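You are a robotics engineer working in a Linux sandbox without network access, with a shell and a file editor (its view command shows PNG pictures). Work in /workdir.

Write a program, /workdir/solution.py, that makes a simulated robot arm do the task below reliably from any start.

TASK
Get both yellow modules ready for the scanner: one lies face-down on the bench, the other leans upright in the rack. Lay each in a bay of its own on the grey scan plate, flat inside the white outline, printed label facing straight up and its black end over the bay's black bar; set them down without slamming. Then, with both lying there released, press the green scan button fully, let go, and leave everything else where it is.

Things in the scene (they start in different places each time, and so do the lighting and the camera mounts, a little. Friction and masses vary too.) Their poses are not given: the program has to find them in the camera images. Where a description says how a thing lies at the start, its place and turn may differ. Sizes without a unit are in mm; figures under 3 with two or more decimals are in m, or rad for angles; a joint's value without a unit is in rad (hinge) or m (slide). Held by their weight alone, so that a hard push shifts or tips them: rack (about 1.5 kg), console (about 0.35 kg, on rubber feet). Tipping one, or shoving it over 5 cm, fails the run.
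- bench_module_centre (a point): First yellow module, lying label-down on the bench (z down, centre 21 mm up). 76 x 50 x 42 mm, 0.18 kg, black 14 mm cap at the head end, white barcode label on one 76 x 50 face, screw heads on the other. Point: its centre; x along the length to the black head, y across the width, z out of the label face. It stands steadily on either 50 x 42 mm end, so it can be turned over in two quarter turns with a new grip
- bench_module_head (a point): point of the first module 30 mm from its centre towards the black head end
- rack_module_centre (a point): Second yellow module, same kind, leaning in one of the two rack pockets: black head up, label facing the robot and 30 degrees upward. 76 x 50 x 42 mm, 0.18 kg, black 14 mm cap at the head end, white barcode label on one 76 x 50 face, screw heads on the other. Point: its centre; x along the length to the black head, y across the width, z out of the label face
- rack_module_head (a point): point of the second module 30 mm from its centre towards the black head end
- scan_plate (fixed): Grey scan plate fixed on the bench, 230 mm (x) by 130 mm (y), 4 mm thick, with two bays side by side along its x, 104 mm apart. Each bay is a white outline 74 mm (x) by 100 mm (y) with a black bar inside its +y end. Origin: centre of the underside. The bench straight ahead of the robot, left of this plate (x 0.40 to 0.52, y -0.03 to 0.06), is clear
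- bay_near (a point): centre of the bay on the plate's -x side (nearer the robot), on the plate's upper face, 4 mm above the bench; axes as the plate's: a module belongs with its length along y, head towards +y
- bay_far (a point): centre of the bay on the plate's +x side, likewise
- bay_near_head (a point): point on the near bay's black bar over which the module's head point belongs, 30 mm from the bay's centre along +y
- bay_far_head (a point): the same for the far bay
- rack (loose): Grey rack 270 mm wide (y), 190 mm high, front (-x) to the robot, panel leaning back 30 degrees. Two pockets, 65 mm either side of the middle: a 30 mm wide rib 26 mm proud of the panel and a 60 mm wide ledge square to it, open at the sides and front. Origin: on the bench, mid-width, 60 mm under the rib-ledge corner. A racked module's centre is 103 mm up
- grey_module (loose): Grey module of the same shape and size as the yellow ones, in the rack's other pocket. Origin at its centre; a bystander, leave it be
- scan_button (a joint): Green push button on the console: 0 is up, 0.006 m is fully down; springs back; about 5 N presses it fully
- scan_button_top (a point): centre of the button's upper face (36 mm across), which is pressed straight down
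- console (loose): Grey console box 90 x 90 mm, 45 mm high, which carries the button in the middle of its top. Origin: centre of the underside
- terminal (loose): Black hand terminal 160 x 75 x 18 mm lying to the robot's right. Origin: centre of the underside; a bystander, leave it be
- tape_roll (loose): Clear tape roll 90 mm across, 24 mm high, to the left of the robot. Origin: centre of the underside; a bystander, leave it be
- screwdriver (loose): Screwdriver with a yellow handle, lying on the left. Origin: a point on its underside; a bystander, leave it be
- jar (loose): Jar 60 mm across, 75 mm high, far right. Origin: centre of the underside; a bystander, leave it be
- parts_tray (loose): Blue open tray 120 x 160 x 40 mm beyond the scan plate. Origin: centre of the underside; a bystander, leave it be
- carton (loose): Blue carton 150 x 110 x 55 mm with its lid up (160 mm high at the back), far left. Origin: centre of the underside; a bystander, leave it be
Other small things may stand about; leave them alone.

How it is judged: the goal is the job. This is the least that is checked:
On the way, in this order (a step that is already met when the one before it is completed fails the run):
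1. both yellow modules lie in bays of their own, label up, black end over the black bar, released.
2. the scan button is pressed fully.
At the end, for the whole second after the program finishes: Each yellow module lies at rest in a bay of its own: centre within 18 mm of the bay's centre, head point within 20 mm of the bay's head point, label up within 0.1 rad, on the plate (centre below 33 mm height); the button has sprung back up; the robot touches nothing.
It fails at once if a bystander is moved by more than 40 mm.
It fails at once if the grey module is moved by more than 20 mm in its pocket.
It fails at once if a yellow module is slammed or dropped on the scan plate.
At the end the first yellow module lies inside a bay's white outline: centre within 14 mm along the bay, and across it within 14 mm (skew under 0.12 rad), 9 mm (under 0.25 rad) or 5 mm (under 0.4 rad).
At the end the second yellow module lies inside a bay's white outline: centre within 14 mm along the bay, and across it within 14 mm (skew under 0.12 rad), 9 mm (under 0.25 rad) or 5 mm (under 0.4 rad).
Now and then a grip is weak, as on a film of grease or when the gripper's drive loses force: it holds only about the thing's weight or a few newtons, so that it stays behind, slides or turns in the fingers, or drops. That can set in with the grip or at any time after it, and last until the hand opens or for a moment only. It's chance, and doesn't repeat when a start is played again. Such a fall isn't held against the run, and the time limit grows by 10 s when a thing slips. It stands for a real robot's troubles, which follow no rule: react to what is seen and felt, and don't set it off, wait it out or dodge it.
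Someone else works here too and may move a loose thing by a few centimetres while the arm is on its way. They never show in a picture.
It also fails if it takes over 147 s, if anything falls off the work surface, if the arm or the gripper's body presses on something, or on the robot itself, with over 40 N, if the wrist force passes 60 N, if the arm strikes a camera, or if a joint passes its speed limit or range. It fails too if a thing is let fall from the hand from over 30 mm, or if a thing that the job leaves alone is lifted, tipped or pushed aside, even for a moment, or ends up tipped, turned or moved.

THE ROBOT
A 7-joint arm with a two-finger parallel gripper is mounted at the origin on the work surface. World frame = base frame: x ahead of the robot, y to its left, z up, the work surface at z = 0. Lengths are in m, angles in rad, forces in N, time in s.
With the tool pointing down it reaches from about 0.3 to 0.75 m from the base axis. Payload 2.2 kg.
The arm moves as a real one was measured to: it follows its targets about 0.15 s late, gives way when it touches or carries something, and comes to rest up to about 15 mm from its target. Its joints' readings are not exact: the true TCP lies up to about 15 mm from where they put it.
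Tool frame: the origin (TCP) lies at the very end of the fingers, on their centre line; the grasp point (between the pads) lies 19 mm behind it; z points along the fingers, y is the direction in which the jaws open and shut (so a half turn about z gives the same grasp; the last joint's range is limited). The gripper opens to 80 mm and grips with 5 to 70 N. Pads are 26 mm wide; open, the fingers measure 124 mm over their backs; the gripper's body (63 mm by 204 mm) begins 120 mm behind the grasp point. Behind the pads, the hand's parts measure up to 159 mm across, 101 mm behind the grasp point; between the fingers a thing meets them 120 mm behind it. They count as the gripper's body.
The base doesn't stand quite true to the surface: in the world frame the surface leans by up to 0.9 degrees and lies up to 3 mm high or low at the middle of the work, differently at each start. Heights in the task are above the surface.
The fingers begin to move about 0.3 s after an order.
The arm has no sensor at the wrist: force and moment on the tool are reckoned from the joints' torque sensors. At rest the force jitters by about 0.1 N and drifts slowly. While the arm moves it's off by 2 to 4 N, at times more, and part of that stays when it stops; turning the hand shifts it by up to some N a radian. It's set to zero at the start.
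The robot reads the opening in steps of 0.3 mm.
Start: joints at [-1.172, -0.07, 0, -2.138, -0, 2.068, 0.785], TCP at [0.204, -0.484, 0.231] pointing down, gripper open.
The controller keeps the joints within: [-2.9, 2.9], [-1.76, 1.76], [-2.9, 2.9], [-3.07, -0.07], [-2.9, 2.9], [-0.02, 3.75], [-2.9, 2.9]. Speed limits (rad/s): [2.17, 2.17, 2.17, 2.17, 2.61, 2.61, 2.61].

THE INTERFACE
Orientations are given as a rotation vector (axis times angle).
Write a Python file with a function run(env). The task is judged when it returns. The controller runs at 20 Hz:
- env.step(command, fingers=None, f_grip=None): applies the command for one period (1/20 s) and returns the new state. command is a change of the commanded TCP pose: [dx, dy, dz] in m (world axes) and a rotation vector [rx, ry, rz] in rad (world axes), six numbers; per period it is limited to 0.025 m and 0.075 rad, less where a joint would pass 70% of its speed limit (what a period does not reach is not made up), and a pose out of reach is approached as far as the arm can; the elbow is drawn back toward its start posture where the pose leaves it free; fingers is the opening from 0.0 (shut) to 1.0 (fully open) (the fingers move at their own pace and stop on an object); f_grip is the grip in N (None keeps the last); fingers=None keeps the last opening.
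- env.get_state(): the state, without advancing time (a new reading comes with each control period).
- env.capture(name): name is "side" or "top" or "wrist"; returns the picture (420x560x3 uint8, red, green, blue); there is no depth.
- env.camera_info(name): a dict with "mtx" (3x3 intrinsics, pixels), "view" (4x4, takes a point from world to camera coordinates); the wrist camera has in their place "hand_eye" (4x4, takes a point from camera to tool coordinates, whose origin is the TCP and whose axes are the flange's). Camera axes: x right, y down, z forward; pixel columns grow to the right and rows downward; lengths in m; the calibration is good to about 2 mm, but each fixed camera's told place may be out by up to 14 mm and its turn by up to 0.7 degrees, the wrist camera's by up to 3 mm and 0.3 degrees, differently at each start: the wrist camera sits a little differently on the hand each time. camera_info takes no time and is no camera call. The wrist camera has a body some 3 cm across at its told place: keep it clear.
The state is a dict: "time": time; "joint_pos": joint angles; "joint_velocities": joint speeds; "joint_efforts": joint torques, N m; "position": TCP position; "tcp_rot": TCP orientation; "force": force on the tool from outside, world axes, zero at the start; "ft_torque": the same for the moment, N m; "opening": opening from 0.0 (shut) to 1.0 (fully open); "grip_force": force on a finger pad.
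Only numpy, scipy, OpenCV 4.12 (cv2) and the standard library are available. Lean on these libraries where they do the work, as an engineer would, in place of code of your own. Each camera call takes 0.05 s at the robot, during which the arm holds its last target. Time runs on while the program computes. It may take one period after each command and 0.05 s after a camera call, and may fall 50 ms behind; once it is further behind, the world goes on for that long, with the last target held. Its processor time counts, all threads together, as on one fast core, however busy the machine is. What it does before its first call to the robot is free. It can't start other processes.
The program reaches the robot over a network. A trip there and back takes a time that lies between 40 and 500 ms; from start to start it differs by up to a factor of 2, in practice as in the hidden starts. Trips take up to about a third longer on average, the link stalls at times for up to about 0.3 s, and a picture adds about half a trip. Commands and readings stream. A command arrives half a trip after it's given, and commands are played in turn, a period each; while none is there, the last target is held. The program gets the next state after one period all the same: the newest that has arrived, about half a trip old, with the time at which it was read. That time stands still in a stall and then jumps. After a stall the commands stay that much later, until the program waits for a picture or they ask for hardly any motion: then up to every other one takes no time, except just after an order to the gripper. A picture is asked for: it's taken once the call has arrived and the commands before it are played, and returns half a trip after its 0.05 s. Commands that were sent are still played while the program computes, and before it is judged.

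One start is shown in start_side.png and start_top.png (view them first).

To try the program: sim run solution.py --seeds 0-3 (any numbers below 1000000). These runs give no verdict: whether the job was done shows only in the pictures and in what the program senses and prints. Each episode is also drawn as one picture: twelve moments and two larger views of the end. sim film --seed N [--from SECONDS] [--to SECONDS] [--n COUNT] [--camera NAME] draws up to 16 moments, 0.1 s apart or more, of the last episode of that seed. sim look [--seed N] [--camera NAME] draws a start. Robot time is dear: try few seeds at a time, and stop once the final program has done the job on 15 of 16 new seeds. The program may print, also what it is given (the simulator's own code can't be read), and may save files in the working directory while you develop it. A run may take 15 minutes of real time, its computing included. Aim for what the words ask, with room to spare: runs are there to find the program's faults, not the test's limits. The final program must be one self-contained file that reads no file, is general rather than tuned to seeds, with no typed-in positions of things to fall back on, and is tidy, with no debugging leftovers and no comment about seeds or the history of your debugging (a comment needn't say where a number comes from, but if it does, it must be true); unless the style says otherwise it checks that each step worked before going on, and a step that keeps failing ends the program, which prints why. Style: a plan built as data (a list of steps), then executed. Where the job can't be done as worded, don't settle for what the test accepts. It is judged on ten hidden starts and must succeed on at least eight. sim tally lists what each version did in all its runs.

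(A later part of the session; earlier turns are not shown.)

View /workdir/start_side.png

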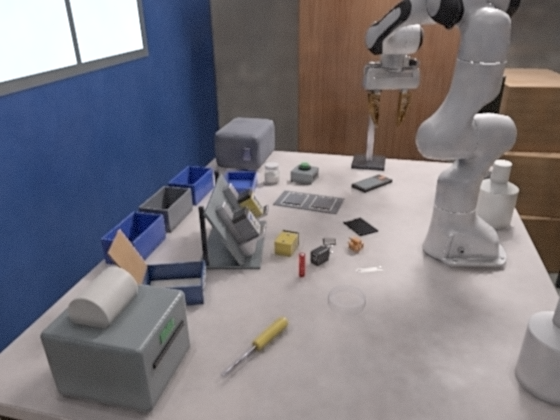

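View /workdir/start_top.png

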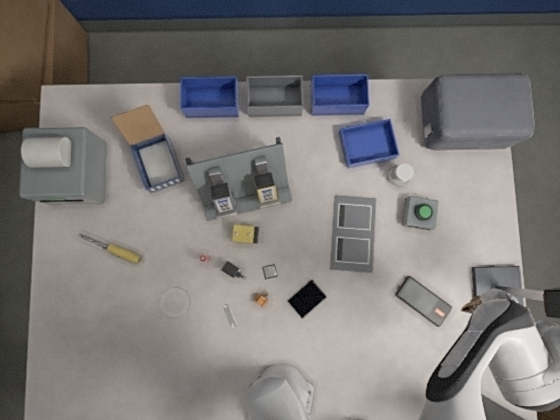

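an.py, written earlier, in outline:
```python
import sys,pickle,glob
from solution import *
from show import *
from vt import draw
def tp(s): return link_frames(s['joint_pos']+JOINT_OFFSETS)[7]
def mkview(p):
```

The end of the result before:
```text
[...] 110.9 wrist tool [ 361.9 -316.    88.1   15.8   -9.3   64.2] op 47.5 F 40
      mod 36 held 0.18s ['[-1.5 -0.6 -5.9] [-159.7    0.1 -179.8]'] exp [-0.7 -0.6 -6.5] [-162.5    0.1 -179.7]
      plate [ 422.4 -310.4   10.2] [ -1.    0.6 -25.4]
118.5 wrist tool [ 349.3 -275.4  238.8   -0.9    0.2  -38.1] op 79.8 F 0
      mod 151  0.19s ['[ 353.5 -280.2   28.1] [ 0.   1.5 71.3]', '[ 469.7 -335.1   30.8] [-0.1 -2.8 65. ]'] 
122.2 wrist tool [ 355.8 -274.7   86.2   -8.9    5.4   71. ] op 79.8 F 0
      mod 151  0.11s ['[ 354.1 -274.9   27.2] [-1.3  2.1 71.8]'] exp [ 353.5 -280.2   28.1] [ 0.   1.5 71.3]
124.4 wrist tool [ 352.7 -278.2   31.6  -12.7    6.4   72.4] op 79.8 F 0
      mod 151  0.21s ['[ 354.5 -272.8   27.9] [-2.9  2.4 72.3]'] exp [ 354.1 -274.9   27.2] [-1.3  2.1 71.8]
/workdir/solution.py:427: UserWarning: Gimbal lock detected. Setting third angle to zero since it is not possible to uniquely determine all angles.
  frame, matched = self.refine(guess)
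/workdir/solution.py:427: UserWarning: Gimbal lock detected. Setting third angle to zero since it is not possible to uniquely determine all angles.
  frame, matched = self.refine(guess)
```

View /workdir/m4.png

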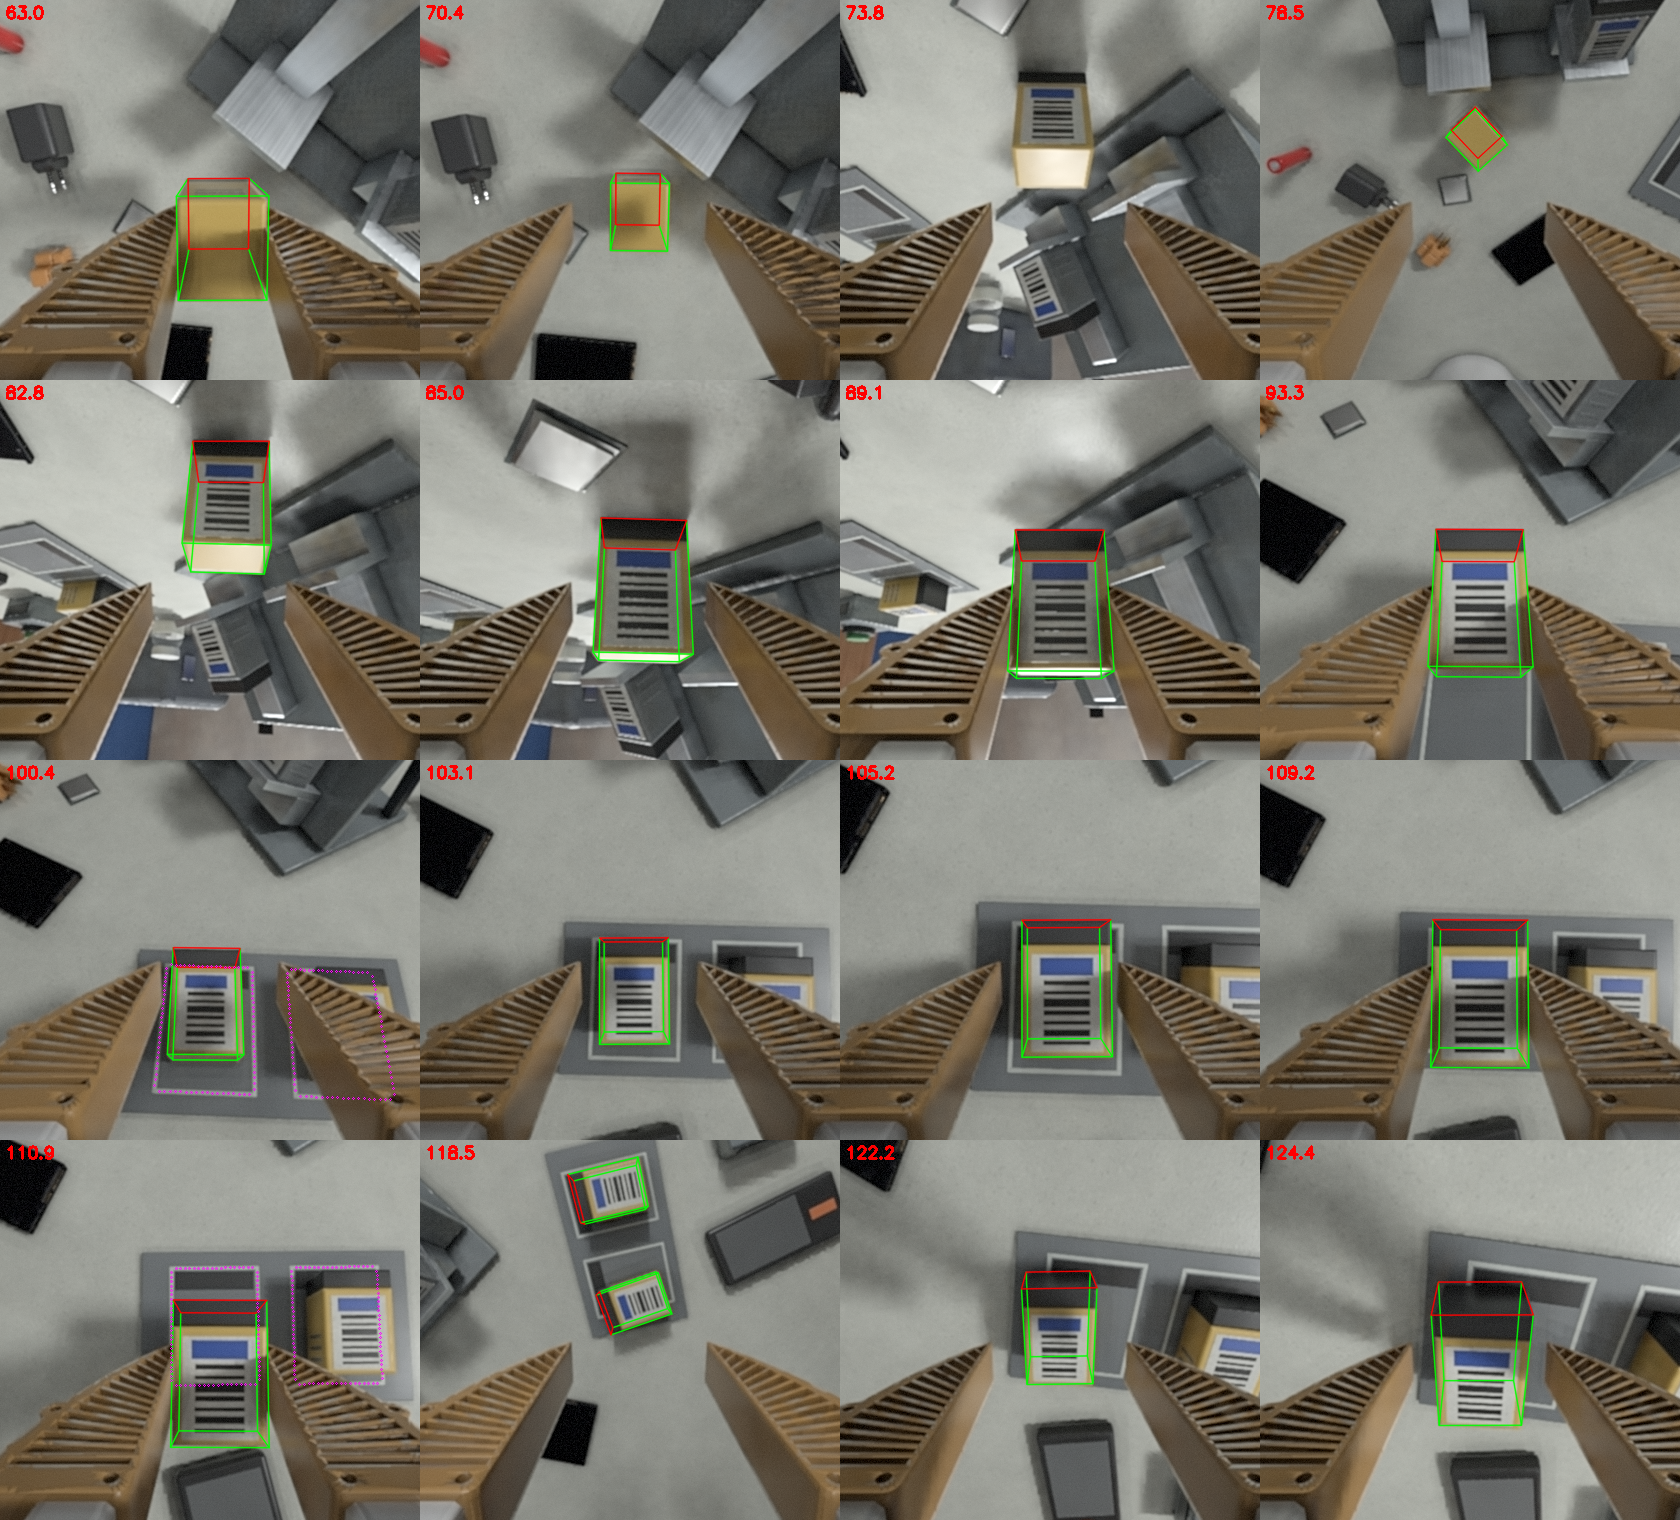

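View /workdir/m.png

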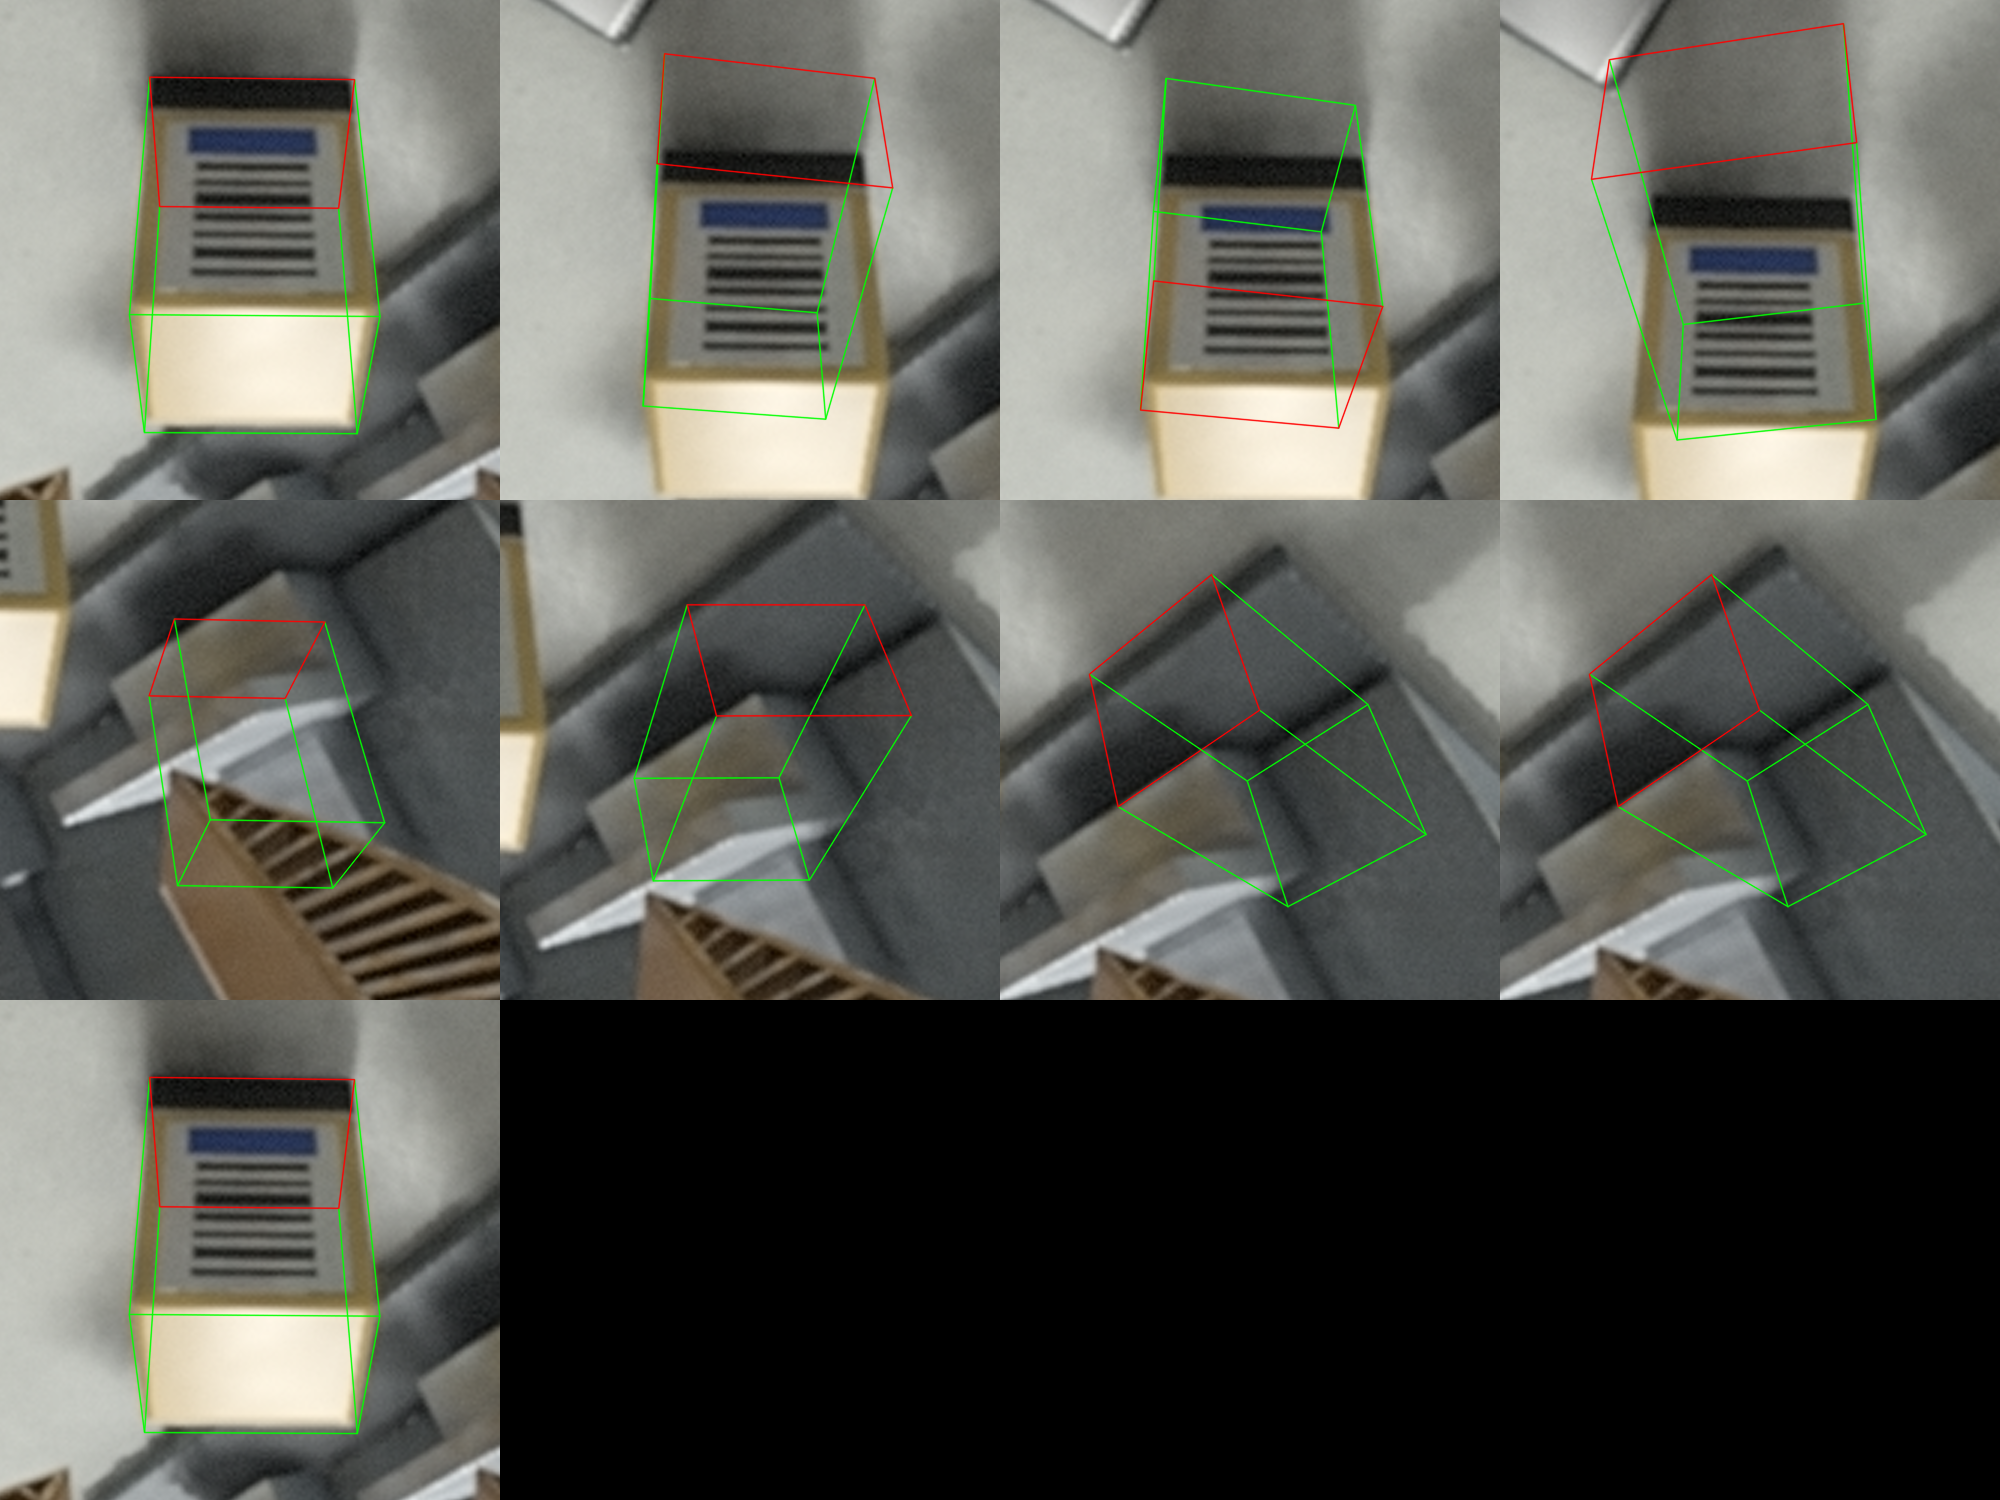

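```bash
cd /workdir && cat an2.py; python3 an2.py d/r_224070454.pkl 110.8 115.5 1 | cut -c1-200
```

```text
from an import *
log,pics,marks=pickle.load(open(sys.argv[1],'rb'))
t0,t1=float(sys.argv[2]),float(sys.argv[3]);st=int(sys.argv[4]) if len(sys.argv)>4 else 2
k=np.r_[[1e3]*3,[57.3]*3]
for s,c,f in [l for l in log if t0<=l[0]['time']<=t1][::st]:
    print('%.2f'%s['time'],waypoint(tp(s))*k,'cmd',waypoint(c)*k,'F',s['force'],'op %.1f %.0f'%(s['opening']*80,s['grip_force']),np.degrees(s['joint_pos']).round().astype(int))
111.12 [ 361.9 -316.    88.1   15.8   -9.3   64.2] cmd [ 362.9 -314.2   86.9   16.    -8.5   64.9] F [-2.9  1.6 -1. ] op 47.5 40 [  51  -29 -101 -135  -16  134  -56]
111.17 [ 361.9 -316.    88.1   15.8   -9.3   64.2] cmd [ 363.  -314.    86.8   16.    -8.5   64.9] F [-2.9  1.5 -0.9] op 47.5 40 [  51  -29 -101 -135  -16  134  -56]
111.22 [ 361.9 -316.    88.1   15.8   -9.3   64.2] cmd [ 363.3 -313.2   86.5   16.1   -8.5   64.9] F [-3.   1.6 -0.9] op 47.5 40 [  51  -29 -101 -135  -16  134  -56]
111.28 [ 361.9 -316.    88.1   15.8   -9.3   64.2] cmd [ 364.2 -311.6   85.7   16.2   -8.6   65. ] F [-3.   1.7 -0.9] op 47.5 40 [  51  -29 -101 -135  -16  134  -56]
111.33 [ 361.9 -316.    88.1   15.8   -9.3   64.2] cmd [ 365.4 -309.1   84.4   16.4   -8.6   65. ] F [-3.1  1.6 -0.7] op 47.5 40 [  51  -29 -101 -135  -16  134  -56]
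111.38 [ 361.9 -316.    88.1   15.8   -9.3   64.2] cmd [ 367.  -305.9   82.9   16.7   -8.7   65.1] F [-3.1  1.6 -0.9] op 47.5 40 [  51  -29 -101 -135  -16  134  -56]
111.43 [ 361.9 -316.    88.1   15.8   -9.3   64.2] cmd [ 368.6 -302.7   81.3   17.    -8.7   65.2] F [-3.   1.6 -0.9] op 47.5 40 [  51  -29 -101 -135  -16  134  -56]
111.48 [ 361.9 -316.    88.1   15.8   -9.3   64.2] cmd [ 370.2 -299.4   79.7   17.3   -8.7   65.3] F [-3.   1.5 -0.9] op 47.5 40 [  51  -29 -101 -135  -16  134  -56]
111.53 [ 361.9 -316.    88.1   15.8   -9.3   64.2] cmd [ 371.8 -296.1   78.1   17.6   -8.8   65.4] F [-2.9  1.6 -0.9] op 47.5 40 [  51  -29 -101 -135  -16  134  -56]
111.58 [ 361.9 -316.    88.1   15.8   -9.3   64.2] cmd [ 373.5 -292.8   76.5   17.9   -8.8   65.5] F [-2.9  1.5 -0.8] op 47.5 40 [  51  -29 -101 -135  -16  134  -56]
111.62 [ 361.9 -316.    88.1   15.8   -9.3   64.2] cmd [ 375.  -289.7   74.8   18.1   -8.9   65.6] F [-3.   1.5 -0.8] op 47.5 40 [  51  -29 -101 -135  -16  134  -56]
111.67 [ 361.9 -316.    88.1   15.8   -9.3   64.2] cmd [ 376.4 -286.9   72.8   18.4   -8.9   65.6] F [-2.8  1.4 -0.9] op 47.5 40 [  51  -29 -101 -135  -16  134  -56]
111.70 [ 362.  -316.    88.1   15.8   -9.3   64.2] cmd [ 377.4 -285.    70.2   18.6   -9.    65.7] F [-2.8  1.4 -1. ] op 47.5 40 [  51  -29 -101 -135  -16  134  -56]
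111.72 [ 361.9 -315.9   88.1   15.8   -9.3   64.2] cmd [ 377.9 -283.9   67.    18.7   -9.    65.7] F [-2.9  1.4 -0.9] op 47.5 40 [  51  -29 -101 -135  -16  134  -56]
111.78 [ 361.9 -315.8   88.1   15.8   -9.3   64.2] cmd [ 378.1 -283.5   63.3   18.7   -9.    65.7] F [-3.1  1.2 -0.7] op 47.5 40 [  51  -29 -101 -135  -16  134  -56]
111.87 [ 362.3 -314.7   87.8   15.9   -9.2   64.3] cmd [ 378.1 -283.5   59.3   18.7   -9.    65.7] F [-3.1  0.4 -0.3] op 47.5 40 [  51  -29 -101 -135  -16  134  -56]
111.92 [ 362.7 -312.2   87.    16.    -9.1   64.5] cmd [ 378.1 -283.5   55.3   18.7   -9.    65.7] F [-3.9  0.6 -0.3] op 47.5 40 [  51  -29 -101 -135  -16  134  -56]
111.98 [ 363.5 -308.5   85.6   16.3   -8.9   64.8] cmd [ 378.1 -283.5   51.3   18.7   -9.    65.7] F [-2.5  0.5 -0.8] op 47.5 40 [  52  -29 -101 -135  -16  134  -56]
112.03 [ 364.7 -305.    83.9   16.5   -8.8   65.1] cmd [ 378.1 -283.5   47.3   18.7   -9.    65.7] F [-1.   1.1 -0.2] op 47.5 40 [  52  -29 -101 -135  -16  134  -56]
112.05 [ 365.2 -303.8   83.3   16.5   -8.8   65.2] cmd [ 378.1 -283.5   43.3   18.7   -9.    65.7] F [-1.1  0.5 -0.4] op 47.8 25 [  52  -29 -101 -136  -16  134  -56]
112.07 [ 365.7 -302.6   82.7   16.6   -8.8   65.3] cmd [ 378.1 -283.5   39.5   18.7   -9.    65.7] F [-0.8  0.2 -0.3] op 48.5 20 [  53  -29 -102 -136  -16  134  -56]
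112.12 [ 367.3 -299.    81.    16.8   -8.7   65.5] cmd [ 378.1 -283.5   36.2   18.7   -9.    65.7] F [-0.7  0.3  0. ] op 48.5 17 [  53  -29 -102 -136  -16  134  -56]
112.23 [ 371.3 -291.6   77.2   17.4   -8.8   65.9] cmd [ 378.1 -283.5   33.8   18.7   -9.    65.7] F [-1.9 -0.4  2.7] op 39.3 0 [  54  -30 -102 -136  -16  135  -56]
112.28 [ 373.  -289.2   75.7   17.6   -8.9   65.9] cmd [ 378.1 -283.5   32.6   18.7   -9.    65.7] F [-1.4 -0.3  2.6] op 29.4 0 [  55  -30 -103 -136  -16  135  -56]
112.32 [ 373.9 -287.8   74.6   17.7   -8.9   66. ] cmd [ 378.1 -283.5   32.6   18.7   -9.    65.7] F [-1.8 -0.8  1.5] op 22.8 0 [  55  -30 -103 -136  -16  135  -56]
112.37 [ 374.8 -286.2   72.4   17.9   -9.    66. ] cmd [ 378.1 -283.5   32.6   18.7   -9.    65.7] F [-1.7 -0.1  1.9] op 12.9 0 [  56  -30 -104 -136  -16  136  -56]
112.42 [ 375.4 -285.1   69.8   18.1   -9.1   65.9] cmd [ 378.1 -283.5   32.6   18.7   -9.    65.7] F [-1.7  0.   2.3] op 4.6 0 [  56  -30 -104 -136  -16  136  -56]
112.47 [ 375.6 -284.4   67.    18.3   -9.2   65.8] cmd [ 378.1 -283.5   32.6   18.7   -9.    65.7] F [-1.   0.5  2.8] op 1.6 0 [  57  -31 -105 -136  -16  136  -56]
112.53 [ 375.7 -283.8   62.7   18.5   -9.4   65.5] cmd [ 378.1 -283.5   32.6   18.7   -9.    65.7] F [-0.4  1.   2.9] op 0.3 0 [  58  -31 -106 -137  -16  137  -56]
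112.58 [ 375.9 -283.4   59.3   18.7   -9.5   65.3] cmd [ 378.1 -283.5   32.6   18.7   -9.    65.7] F [-0.8  1.   2.9] op 0.3 0 [  58  -31 -107 -137  -16  137  -56]
112.62 [ 376.  -283.    56.9   18.8   -9.6   65.2] cmd [ 378.1 -283.5   32.6   18.7   -9.    65.7] F [-0.7  0.9  2.9] op 0.3 0 [  59  -31 -107 -137  -16  138  -56]
112.67 [ 376.3 -282.6   53.4   18.9   -9.7   65.1] cmd [ 378.1 -283.5   32.6   18.7   -9.    65.7] F [-1.3  0.8  7.4] op 0.3 3 [  59  -32 -108 -137  -16  138  -56]
112.72 [ 376.9 -282.8   50.8   19.    -9.9   65. ] cmd [ 378.1 -283.5   32.6   18.7   -9.    65.7] F [-5.2  0.6 19.2] op 0.3 9 [  60  -32 -109 -137  -16  139  -56]
112.78 [ 377.3 -283.3   49.7   19.1   -9.9   64.9] cmd [ 378.1 -283.5   32.6   18.7   -9.    65.7] F [-8.4  2.4 25.2] op 0.3 12 [  60  -32 -109 -137  -16  139  -56]
112.83 [ 377.4 -283.5   49.4   19.1   -9.9   64.9] cmd [ 378.1 -283.5   32.6   18.7   -9.    65.7] F [-9.2  3.1 27.6] op 0.3 13 [  60  -32 -109 -136  -16  139  -56]
112.88 [ 377.5 -283.5   49.2   19.1   -9.9   64.9] cmd [ 378.1 -283.5   32.6   18.7   -9.    65.7] F [-9.7  2.9 27.5] op 0.3 13 [  60  -32 -109 -136  -16  139  -56]
112.93 [ 377.7 -283.6   49.3   19.1   -9.9   64.9] cmd [ 378.1 -283.5   32.6   18.7   -9.    65.7] F [-8.   2.7 26.2] op 0.3 12 [  60  -32 -109 -136  -16  139  -56]
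112.94 [ 377.8 -283.6   49.4   19.1   -9.9   64.9] cmd [ 378.1 -283.5   32.6   18.7   -9.    65.7] F [-8.2  2.5 26.2] op 0.3 12 [  60  -32 -109 -136  -16  139  -56]
112.99 [ 377.8 -283.6   49.5   19.1   -9.9   64.9] cmd [ 378.1 -283.5   32.6   18.7   -9.    65.7] F [-7.7  2.5 25.3] op 0.3 12 [  60  -32 -109 -136  -16  139  -56]
113.02 [ 377.7 -283.6   49.5   19.1   -9.9   65. ] cmd [ 378.1 -283.5   32.6   18.7   -9.    65.7] F [-7.1  2.5 24.8] op 0.3 11 [  60  -32 -109 -136  -16  138  -56]
113.07 [ 377.5 -283.6   49.7   19.1   -9.8   65. ] cmd [ 378.1 -283.5   32.6   18.7   -9.    65.7] F [-6.1  2.3 23.3] op 0.3 11 [  60  -32 -109 -136  -16  138  -56]
113.17 [ 377.7 -283.6   50.    19.2   -9.7   65. ] cmd [ 378.1 -283.5   32.6   18.7   -9.    65.7] F [-2.8  1.4 19.9] op 7.3 9 [  60  -32 -109 -136  -16  138  -56]
113.22 [ 378.9 -284.1   50.5   19.2   -9.8   65.1] cmd [ 378.1 -283.5   32.6   18.7   -9.    65.7] F [-2.3  0.6 16.4] op 11.9 8 [  61  -32 -109 -136  -16  138  -56]
113.28 [ 380.  -284.4   50.9   19.2   -9.9   65.1] cmd [ 378.1 -283.5   32.6   18.7   -9.    65.7] F [-2.1 -0.2 14.6] op 16.8 7 [  61  -32 -109 -136  -16  138  -56]
113.32 [ 380.6 -284.5   50.9   19.2  -10.    65.2] cmd [ 378.1 -283.5   32.6   18.7   -9.    65.7] F [-2.3 -0.2 14.5] op 20.8 7 [  61  -32 -109 -136  -16  138  -56]
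113.37 [ 380.9 -284.4   50.9   19.2  -10.    65.2] cmd [ 378.1 -283.5   32.6   18.7   -9.    65.7] F [-2.4 -0.  15.5] op 25.7 8 [  61  -33 -109 -136  -16  138  -56]
113.43 [ 381.6 -284.4   50.7   19.3  -10.1   65.2] cmd [ 378.1 -283.5   32.6   18.7   -9.    65.7] F [ 0.6 -1.  10.4] op 32.7 5 [  61  -33 -109 -136  -16  138  -56]
113.46 [ 381.7 -284.3   50.4   19.3  -10.2   65.2] cmd [ 378.1 -283.5   32.6   18.7   -9.    65.7] F [ 0.6 -1.3 10.1] op 35.0 5 [  61  -33 -109 -136  -16  138  -55]
113.51 [ 382.1 -284.    50.    19.4  -10.2   65.2] cmd [ 378.1 -283.5   32.6   18.7   -9.    65.7] F [ 0.3 -1.8 10.7] op 39.9 5 [  61  -33 -110 -136  -16  138  -55]
113.58 [ 383.1 -284.    50.    19.5  -10.3   65.2] cmd [ 378.1 -283.5   32.6   18.7   -9.    65.7] F [ 0.8 -2.5 10.8] op 47.5 5 [  61  -33 -110 -136  -17  138  -55]
113.63 [ 383.7 -284.    50.    19.6  -10.4   65.2] cmd [ 378.1 -283.5   32.6   18.7   -9.    65.7] F [ 0.9 -2.6 10.8] op 52.5 5 [  61  -34 -110 -136  -17  138  -55]
113.63 [ 383.7 -284.    50.    19.6  -10.4   65.2] cmd [ 378.1 -283.5   32.6   18.7   -9.    65.7] F [ 0.9 -2.6 10.8] op 52.5 5 [  61  -34 -110 -136  -17  138  -55]
113.66 [ 383.9 -284.    50.    19.6  -10.4   65.1] cmd [ 378.1 -283.5   32.6   18.7   -9.    65.7] F [ 0.7 -2.4 11. ] op 54.8 5 [  61  -34 -110 -135  -17  138  -55]
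113.66 [ 383.9 -284.    50.    19.6  -10.4   65.1] cmd [ 378.1 -283.5   32.6   18.7   -9.    65.7] F [ 0.7 -2.4 11. ] op 54.8 5 [  61  -34 -110 -135  -17  138  -55]
113.66 [ 383.9 -284.    50.    19.6  -10.4   65.1] cmd [ 378.1 -283.5   32.6   18.7   -9.    65.7] F [ 0.7 -2.4 11. ] op 54.8 5 [  61  -34 -110 -135  -17  138  -55]
113.85 [ 384.7 -283.8   49.9   19.7  -10.6   65. ] cmd [ 378.1 -283.5   32.6   18.7   -9.    65.7] F [ 1.  -2.6 11.7] op 73.9 6 [  61  -34 -110 -135  -17  138  -55]
113.90 [ 384.8 -283.7   49.9   19.7  -10.6   65. ] cmd [ 378.1 -283.5   32.6   18.7   -9.    65.7] F [ 0.9 -2.7 11.5] op 77.9 6 [  61  -34 -110 -135  -17  138  -55]
113.94 [ 384.9 -283.7   49.9   19.7  -10.6   65. ] cmd [ 378.1 -283.5   32.7   18.7   -9.    65.7] F [ 0.8 -2.4 11.7] op 79.2 6 [  61  -34 -110 -135  -17  138  -55]
114.03 [ 384.9 -283.8   49.8   19.7  -10.6   64.9] cmd [ 378.1 -283.5   33.3   18.7   -9.    65.7] F [ 0.7 -2.5 11.7] op 79.8 6 [  61  -34 -110 -135  -17  138  -55]
114.08 [ 385.  -283.8   49.8   19.7  -10.6   64.9] cmd [ 378.1 -283.5   34.7   18.7   -9.    65.7] F [ 0.6 -2.3 11.6] op 79.8 6 [  61  -34 -110 -135  -17  138  -55]
114.12 [ 385.  -283.9   49.8   19.7  -10.6   64.9] cmd [ 378.1 -283.5   37.2   18.7   -9.    65.7] F [ 0.7 -2.1 11.7] op 79.8 6 [  61  -34 -110 -135  -17  138  -55]
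114.17 [ 385.  -283.9   49.8   19.7  -10.6   64.9] cmd [ 378.1 -283.5   40.8   18.7   -9.    65.7] F [ 0.6 -2.4 11.8] op 79.8 6 [  61  -34 -110 -135  -17  138  -55]
114.22 [ 385.  -283.9   49.8   19.7  -10.6   64.9] cmd [ 378.1 -283.5   45.2   18.7   -9.    65.7] F [ 0.6 -2.5 11.8] op 79.8 6 [  61  -34 -110 -135  -17  138  -55]
114.28 [ 385.  -283.9   49.8   19.7  -10.6   64.9] cmd [ 378.1 -283.5   50.1   18.7   -9.    65.7] F [ 0.5 -2.3 12.1] op 79.8 6 [  61  -34 -110 -135  -17  138  -55]
114.33 [ 385.  -283.9   49.8   19.7  -10.6   64.9] cmd [ 378.1 -283.5   55.1   18.7   -9.    65.7] F [ 0.6 -2.3 12. ] op 79.8 6 [  61  -34 -110 -135  -17  138  -55]
114.38 [ 385.  -283.9   49.7   19.7  -10.6   64.9] cmd [ 378.1 -283.5   60.1   18.7   -9.    65.7] F [ 0.9 -2.2 12. ] op 79.8 6 [  61  -34 -110 -135  -17  138  -55]
114.42 [ 385.  -284.    49.7   19.7  -10.6   64.8] cmd [ 378.1 -283.5   65.1   18.7   -9.    65.7] F [ 0.7 -2.2 12.2] op 79.8 6 [  61  -34 -110 -135  -17  138  -55]
114.48 [ 385.  -284.    49.7   19.7  -10.6   64.8] cmd [ 378.1 -283.5   70.1   18.7   -9.    65.7] F [ 0.6 -2.1 12.2] op 79.8 6 [  61  -34 -110 -135  -17  138  -55]
114.52 [ 385.1 -284.    49.7   19.7  -10.6   64.8] cmd [ 378.1 -283.5   75.1   18.7   -9.    65.7] F [ 0.7 -2.2 12.4] op 79.8 6 [  61  -34 -110 -135  -17  138  -55]
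114.55 [ 385.1 -284.    49.6   19.7  -10.6   64.8] cmd [ 378.1 -283.5   80.1   18.7   -9.    65.7] F [ 0.8 -2.1 12.5] op 79.8 6 [  61  -34 -110 -135  -17  138  -55]
114.60 [ 385.1 -284.    49.6   19.7  -10.6   64.8] cmd [ 378.1 -283.5   85.1   18.7   -9.    65.7] F [ 0.6 -1.9 12.4] op 79.8 6 [  61  -34 -110 -135  -17  138  -54]
114.68 [ 385.1 -284.1   49.6   19.6  -10.6   64.8] cmd [ 378.1 -283.5   90.    18.7   -9.    65.7] F [ 0.5 -2.  12.6] op 79.8 6 [  61  -34 -110 -135  -17  138  -54]
114.71 [ 385.1 -284.1   49.6   19.6  -10.6   64.8] cmd [ 378.1 -283.5   94.8   18.7   -9.    65.7] F [ 0.3 -1.7 12.7] op 79.8 6 [  61  -34 -110 -135  -17  138  -54]
114.76 [ 385.2 -284.1   49.6   19.6  -10.6   64.8] cmd [ 378.1 -283.5   99.    18.7   -9.    65.7] F [ 0.4 -1.5 12.5] op 79.8 6 [  61  -34 -110 -135  -17  138  -54]
114.83 [ 385.4 -284.2   49.8   19.6  -10.6   64.8] cmd [ 378.1 -283.5  102.2   18.7   -9.    65.7] F [-0.6 -1.6 11. ] op 79.8 6 [  61  -34 -110 -135  -17  138  -54]
114.88 [ 386.  -284.1   50.3   19.6  -10.6   64.8] cmd [ 378.1 -283.5  104.4   18.7   -9.    65.7] F [-1.8 -1.7  8.9] op 79.8 5 [  61  -34 -109 -135  -17  138  -54]
114.92 [ 386.5 -283.9   51.1   19.6  -10.7   64.8] cmd [ 378.1 -283.5  105.6   18.7   -9.    65.7] F [-1.5 -2.1  5.6] op 79.8 4 [  61  -34 -109 -135  -17  138  -54]
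114.98 [ 386.6 -283.7   52.9   19.6  -10.7   64.9] cmd [ 378.1 -283.5  106.1   18.7   -9.    65.7] F [-0.9 -1.4  1. ] op 79.8 2 [  60  -34 -109 -135  -17  138  -54]
115.03 [ 386.5 -283.5   55.2   19.6  -10.7   65. ] cmd [ 378.1 -283.5  106.2   18.7   -9.    65.7] F [-0.9 -1.3 -1.1] op 79.8 0 [  60  -34 -108 -135  -17  138  -54]
115.08 [ 386.1 -282.9   58.1   19.7  -10.6   65.2] cmd [ 378.1 -283.5  106.2   18.7   -9.    65.6] F [-1.5  0.4 -1.9] op 79.8 0 [  59  -34 -108 -135  -17  137  -54]
115.12 [ 385.7 -282.3   61.    19.8  -10.6   65.3] cmd [ 378.  -283.4  106.7   18.6   -8.9   65.3] F [-1.4  0.2 -1.7] op 79.8 0 [  59  -34 -107 -135  -17  137  -54]
115.17 [ 385.6 -282.    64.4   19.8  -10.6   65.5] cmd [ 377.7 -283.4  107.7   18.5   -8.9   64.5] F [-1.4  1.  -1.8] op 79.8 0 [  58  -34 -106 -135  -17  136  -54]
115.22 [ 385.4 -282.    68.8   19.8  -10.6   65.7] cmd [ 377.3 -283.3  109.4   18.2   -8.8   63.1] F [-1.4  1.4 -0.5] op 79.8 0 [  57  -34 -105 -135  -17  136  -54]
115.27 [ 385.2 -282.5   73.4   19.6  -10.5   65.9] cmd [ 376.7 -283.1  111.9   17.9   -8.6   61.1] F [-2.   2.1 -2. ] op 79.8 0 [  56  -34 -104 -135  -17  135  -54]
115.32 [ 384.9 -283.2   78.3   19.5  -10.5   66. ] cmd [ 375.9 -282.9  115.    17.4   -8.4   58.6] F [-1.4  1.5 -1.5] op 79.8 0 [  55  -34 -103 -135  -17  135  -54]
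115.37 [ 384.7 -283.8   83.3   19.4  -10.5   66.1] cmd [ 375.1 -282.7  118.4   16.9   -8.1   55.9] F [-0.3  1.5 -0.7] op 79.8 0 [  54  -34 -102 -135  -17  134  -54]
115.42 [ 384.6 -284.2   89.2   19.3  -10.5   66.1] cmd [ 374.2 -282.5  121.9   16.4   -7.9   53.1] F [-2.1  0.4 -0.9] op 79.8 0 [  53  -33 -100 -135  -17  133  -54]
115.47 [ 384.6 -284.3   94.1   19.3  -10.5   66.1] cmd [ 373.3 -282.3  125.4   15.9   -7.6   50.3] F [-2.2  1.1 -0.3] op 79.8 0 [  52  -33  -99 -135  -16  133  -54]
```

```bash
cd /workdir && cat > pert.py <<'E'
# re-fit every logged look with a disturbed expectation; compare with the logged fit
from an import *
import warnings;warnings.simplefilter('ignore')
from multiprocessing import Pool
import time
def job(fn):
  rng=np.random.default_rng(1);out=[]
  log,pics,marks=pickle.load(open(fn,'rb'))
  for p in pics:
    if p[0]!='wrist':continue
    v=mkview(p)
    for name,cam,a,k,r,dt in p[4]:
        if name!='find_modules':continue
        v.frame=cam
        k={x:y for x,y in k.items() if x in('expected','in_hand')}
        if len(a)>4 and np.ndim(a[4])==1: k=dict(in_hand=True,expected=a[5] if isinstance(a[5],np.ndarray) else (r[0] if r else None));a=a[:4]
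        elif len(a)>4: k['expected']=a[4];a=a[:4]
        e=k.get('expected');held=k.get('in_hand',False)
        if e is None: continue
        key=fn[-13:-4]+' %.1f'%p[2]['time']
        ref=min(r,key=lambda m:difference(m,e)[0]) if r else e
        if key in BAD: ref=e
        for i in range(5):
            d=rng.normal(size=3)*((.004,0,.003) if held else (.007,.007,.003))*(i>0)
            ee=pose((turn('y',rng.normal()*.04*(i>0)) if held else turn('z',rng.normal()*.05*(i>0)))@(ref if i else e)[:3,:3],(ref if i else e)[:3,3]+d)
            t=time.time();n=find_modules(v,a[0],a[1],ee[:3,3],a[3],**{**k,'expected':ee});t=time.time()-t
            dd=difference(min(n,key=lambda m:difference(m,ee)[0]),ref) if n else (9,9)
            out.append((key,held,i,dd[0]*1e3,np.degrees(dd[1]),t))
  return out
BAD={'223999800 57.3','223999800 67.1','223999800 71.8','223999800 80.2'}
if __name__=='__main__':
  R=sum(Pool(8).map(job,sorted(glob.glob('old/r_*')+glob.glob('d/r_*'))),[])
  from collections import defaultdict
  D=defaultdict(list)
  for k,h,i,d,a,t in R: D[k,h].append((d,a))
  for k,v in D.items():
    v=np.array(v)
    if (v[:,0]>5).any() or (v[:,1]>4).any(): print(k,v[:,0],v[:,1])
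  A=np.array([r[3:] for r in R]);print(len(A),'bad',((A[:,0]>5)|(A[:,1]>4)).sum(),'p90',np.percentile(A[:,0],90),'time',A[:,2].mean(),A[:,2].max())
E
nproc; time OMP_NUM_THREADS=1 OPENBLAS_NUM_THREADS=1 python3 pert.py
```

```text
4
('223984234 52.9', True) [0.  1.4 1.4 1.4 1.4] [0.  6.7 6.7 6.7 6.7]
('223999800 57.3', True) [14.8 15.  14.7 14.7 14.9] [0.1 1.5 2.2 0.5 0.7]
('223999800 67.1', False) [16.7 16.5 16.5 16.6 16.6] [0.1 0.1 0.1 0.1 0.1]
('223999800 71.8', False) [15.8 15.8 15.8 15.8 15.8] [0.2 0.2 0.3 0.3 0.2]
('223999800 80.2', True) [14.8 14.6 14.6 14.8 14.4] [0.1 0.  0.7 0.4 2.8]
('224070454 60.0', True) [0.  1.1 1.6 1.6 8.5] [0.  0.4 0.6 0.5 3.3]
('224070454 63.0', True) [ 0.   0.1 20.7  0.3  0.2] [ 0.   0.1 28.2  0.1  0.1]
('224070454 73.8', False) [9000. 9000. 9000. 9000. 9000.] [515.7 515.7 515.7 515.7 515.7]
('224070454 82.8', False) [   0.  9000.     0.7 9000.     0.5] [  0.  515.7   0.5 515.7   0.5]
('223384687 20.5', False) [9.2 9.2 9.2 9.2 9.2] [1.6 1.6 1.6 1.6 1.6]
('223384687 31.7', False) [9.2 9.2 9.2 9.2 9.2] [1.9 1.9 1.9 1.9 1.9]
('223384687 42.7', False) [9.8 9.9 9.8 9.8 9.9] [1.2 1.2 1.3 1.3 1.2]
('223423762 6.1', False) [9000. 9000. 9000. 9000. 9000.] [515.7 515.7 515.7 515.7 515.7]
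('223624362 56.5', False) [  13.7   13.7   13.6 9000.    13.4] [  1.1   1.1   1.1 515.7   1.1]
('223624362 63.6', False) [14.6 14.6 14.6 14.6 14.6] [90. 90. 90. 90. 90.]
('223629156 5.5', False) [ 6.2 10.1  8.7  9.1  9.2] [0.5 0.9 0.8 0.8 0.8]
('223633713 29.9', True) [4.6 4.5 4.5 5.  5.1] [2.3 2.2 2.2 2.4 2.5]
1000 bad 69 p90 2.635719699692282 time 0.19371598982810975 0.7020535469055176

real	0m33.581s
user	1m50.020s
sys	0m0.857s
```

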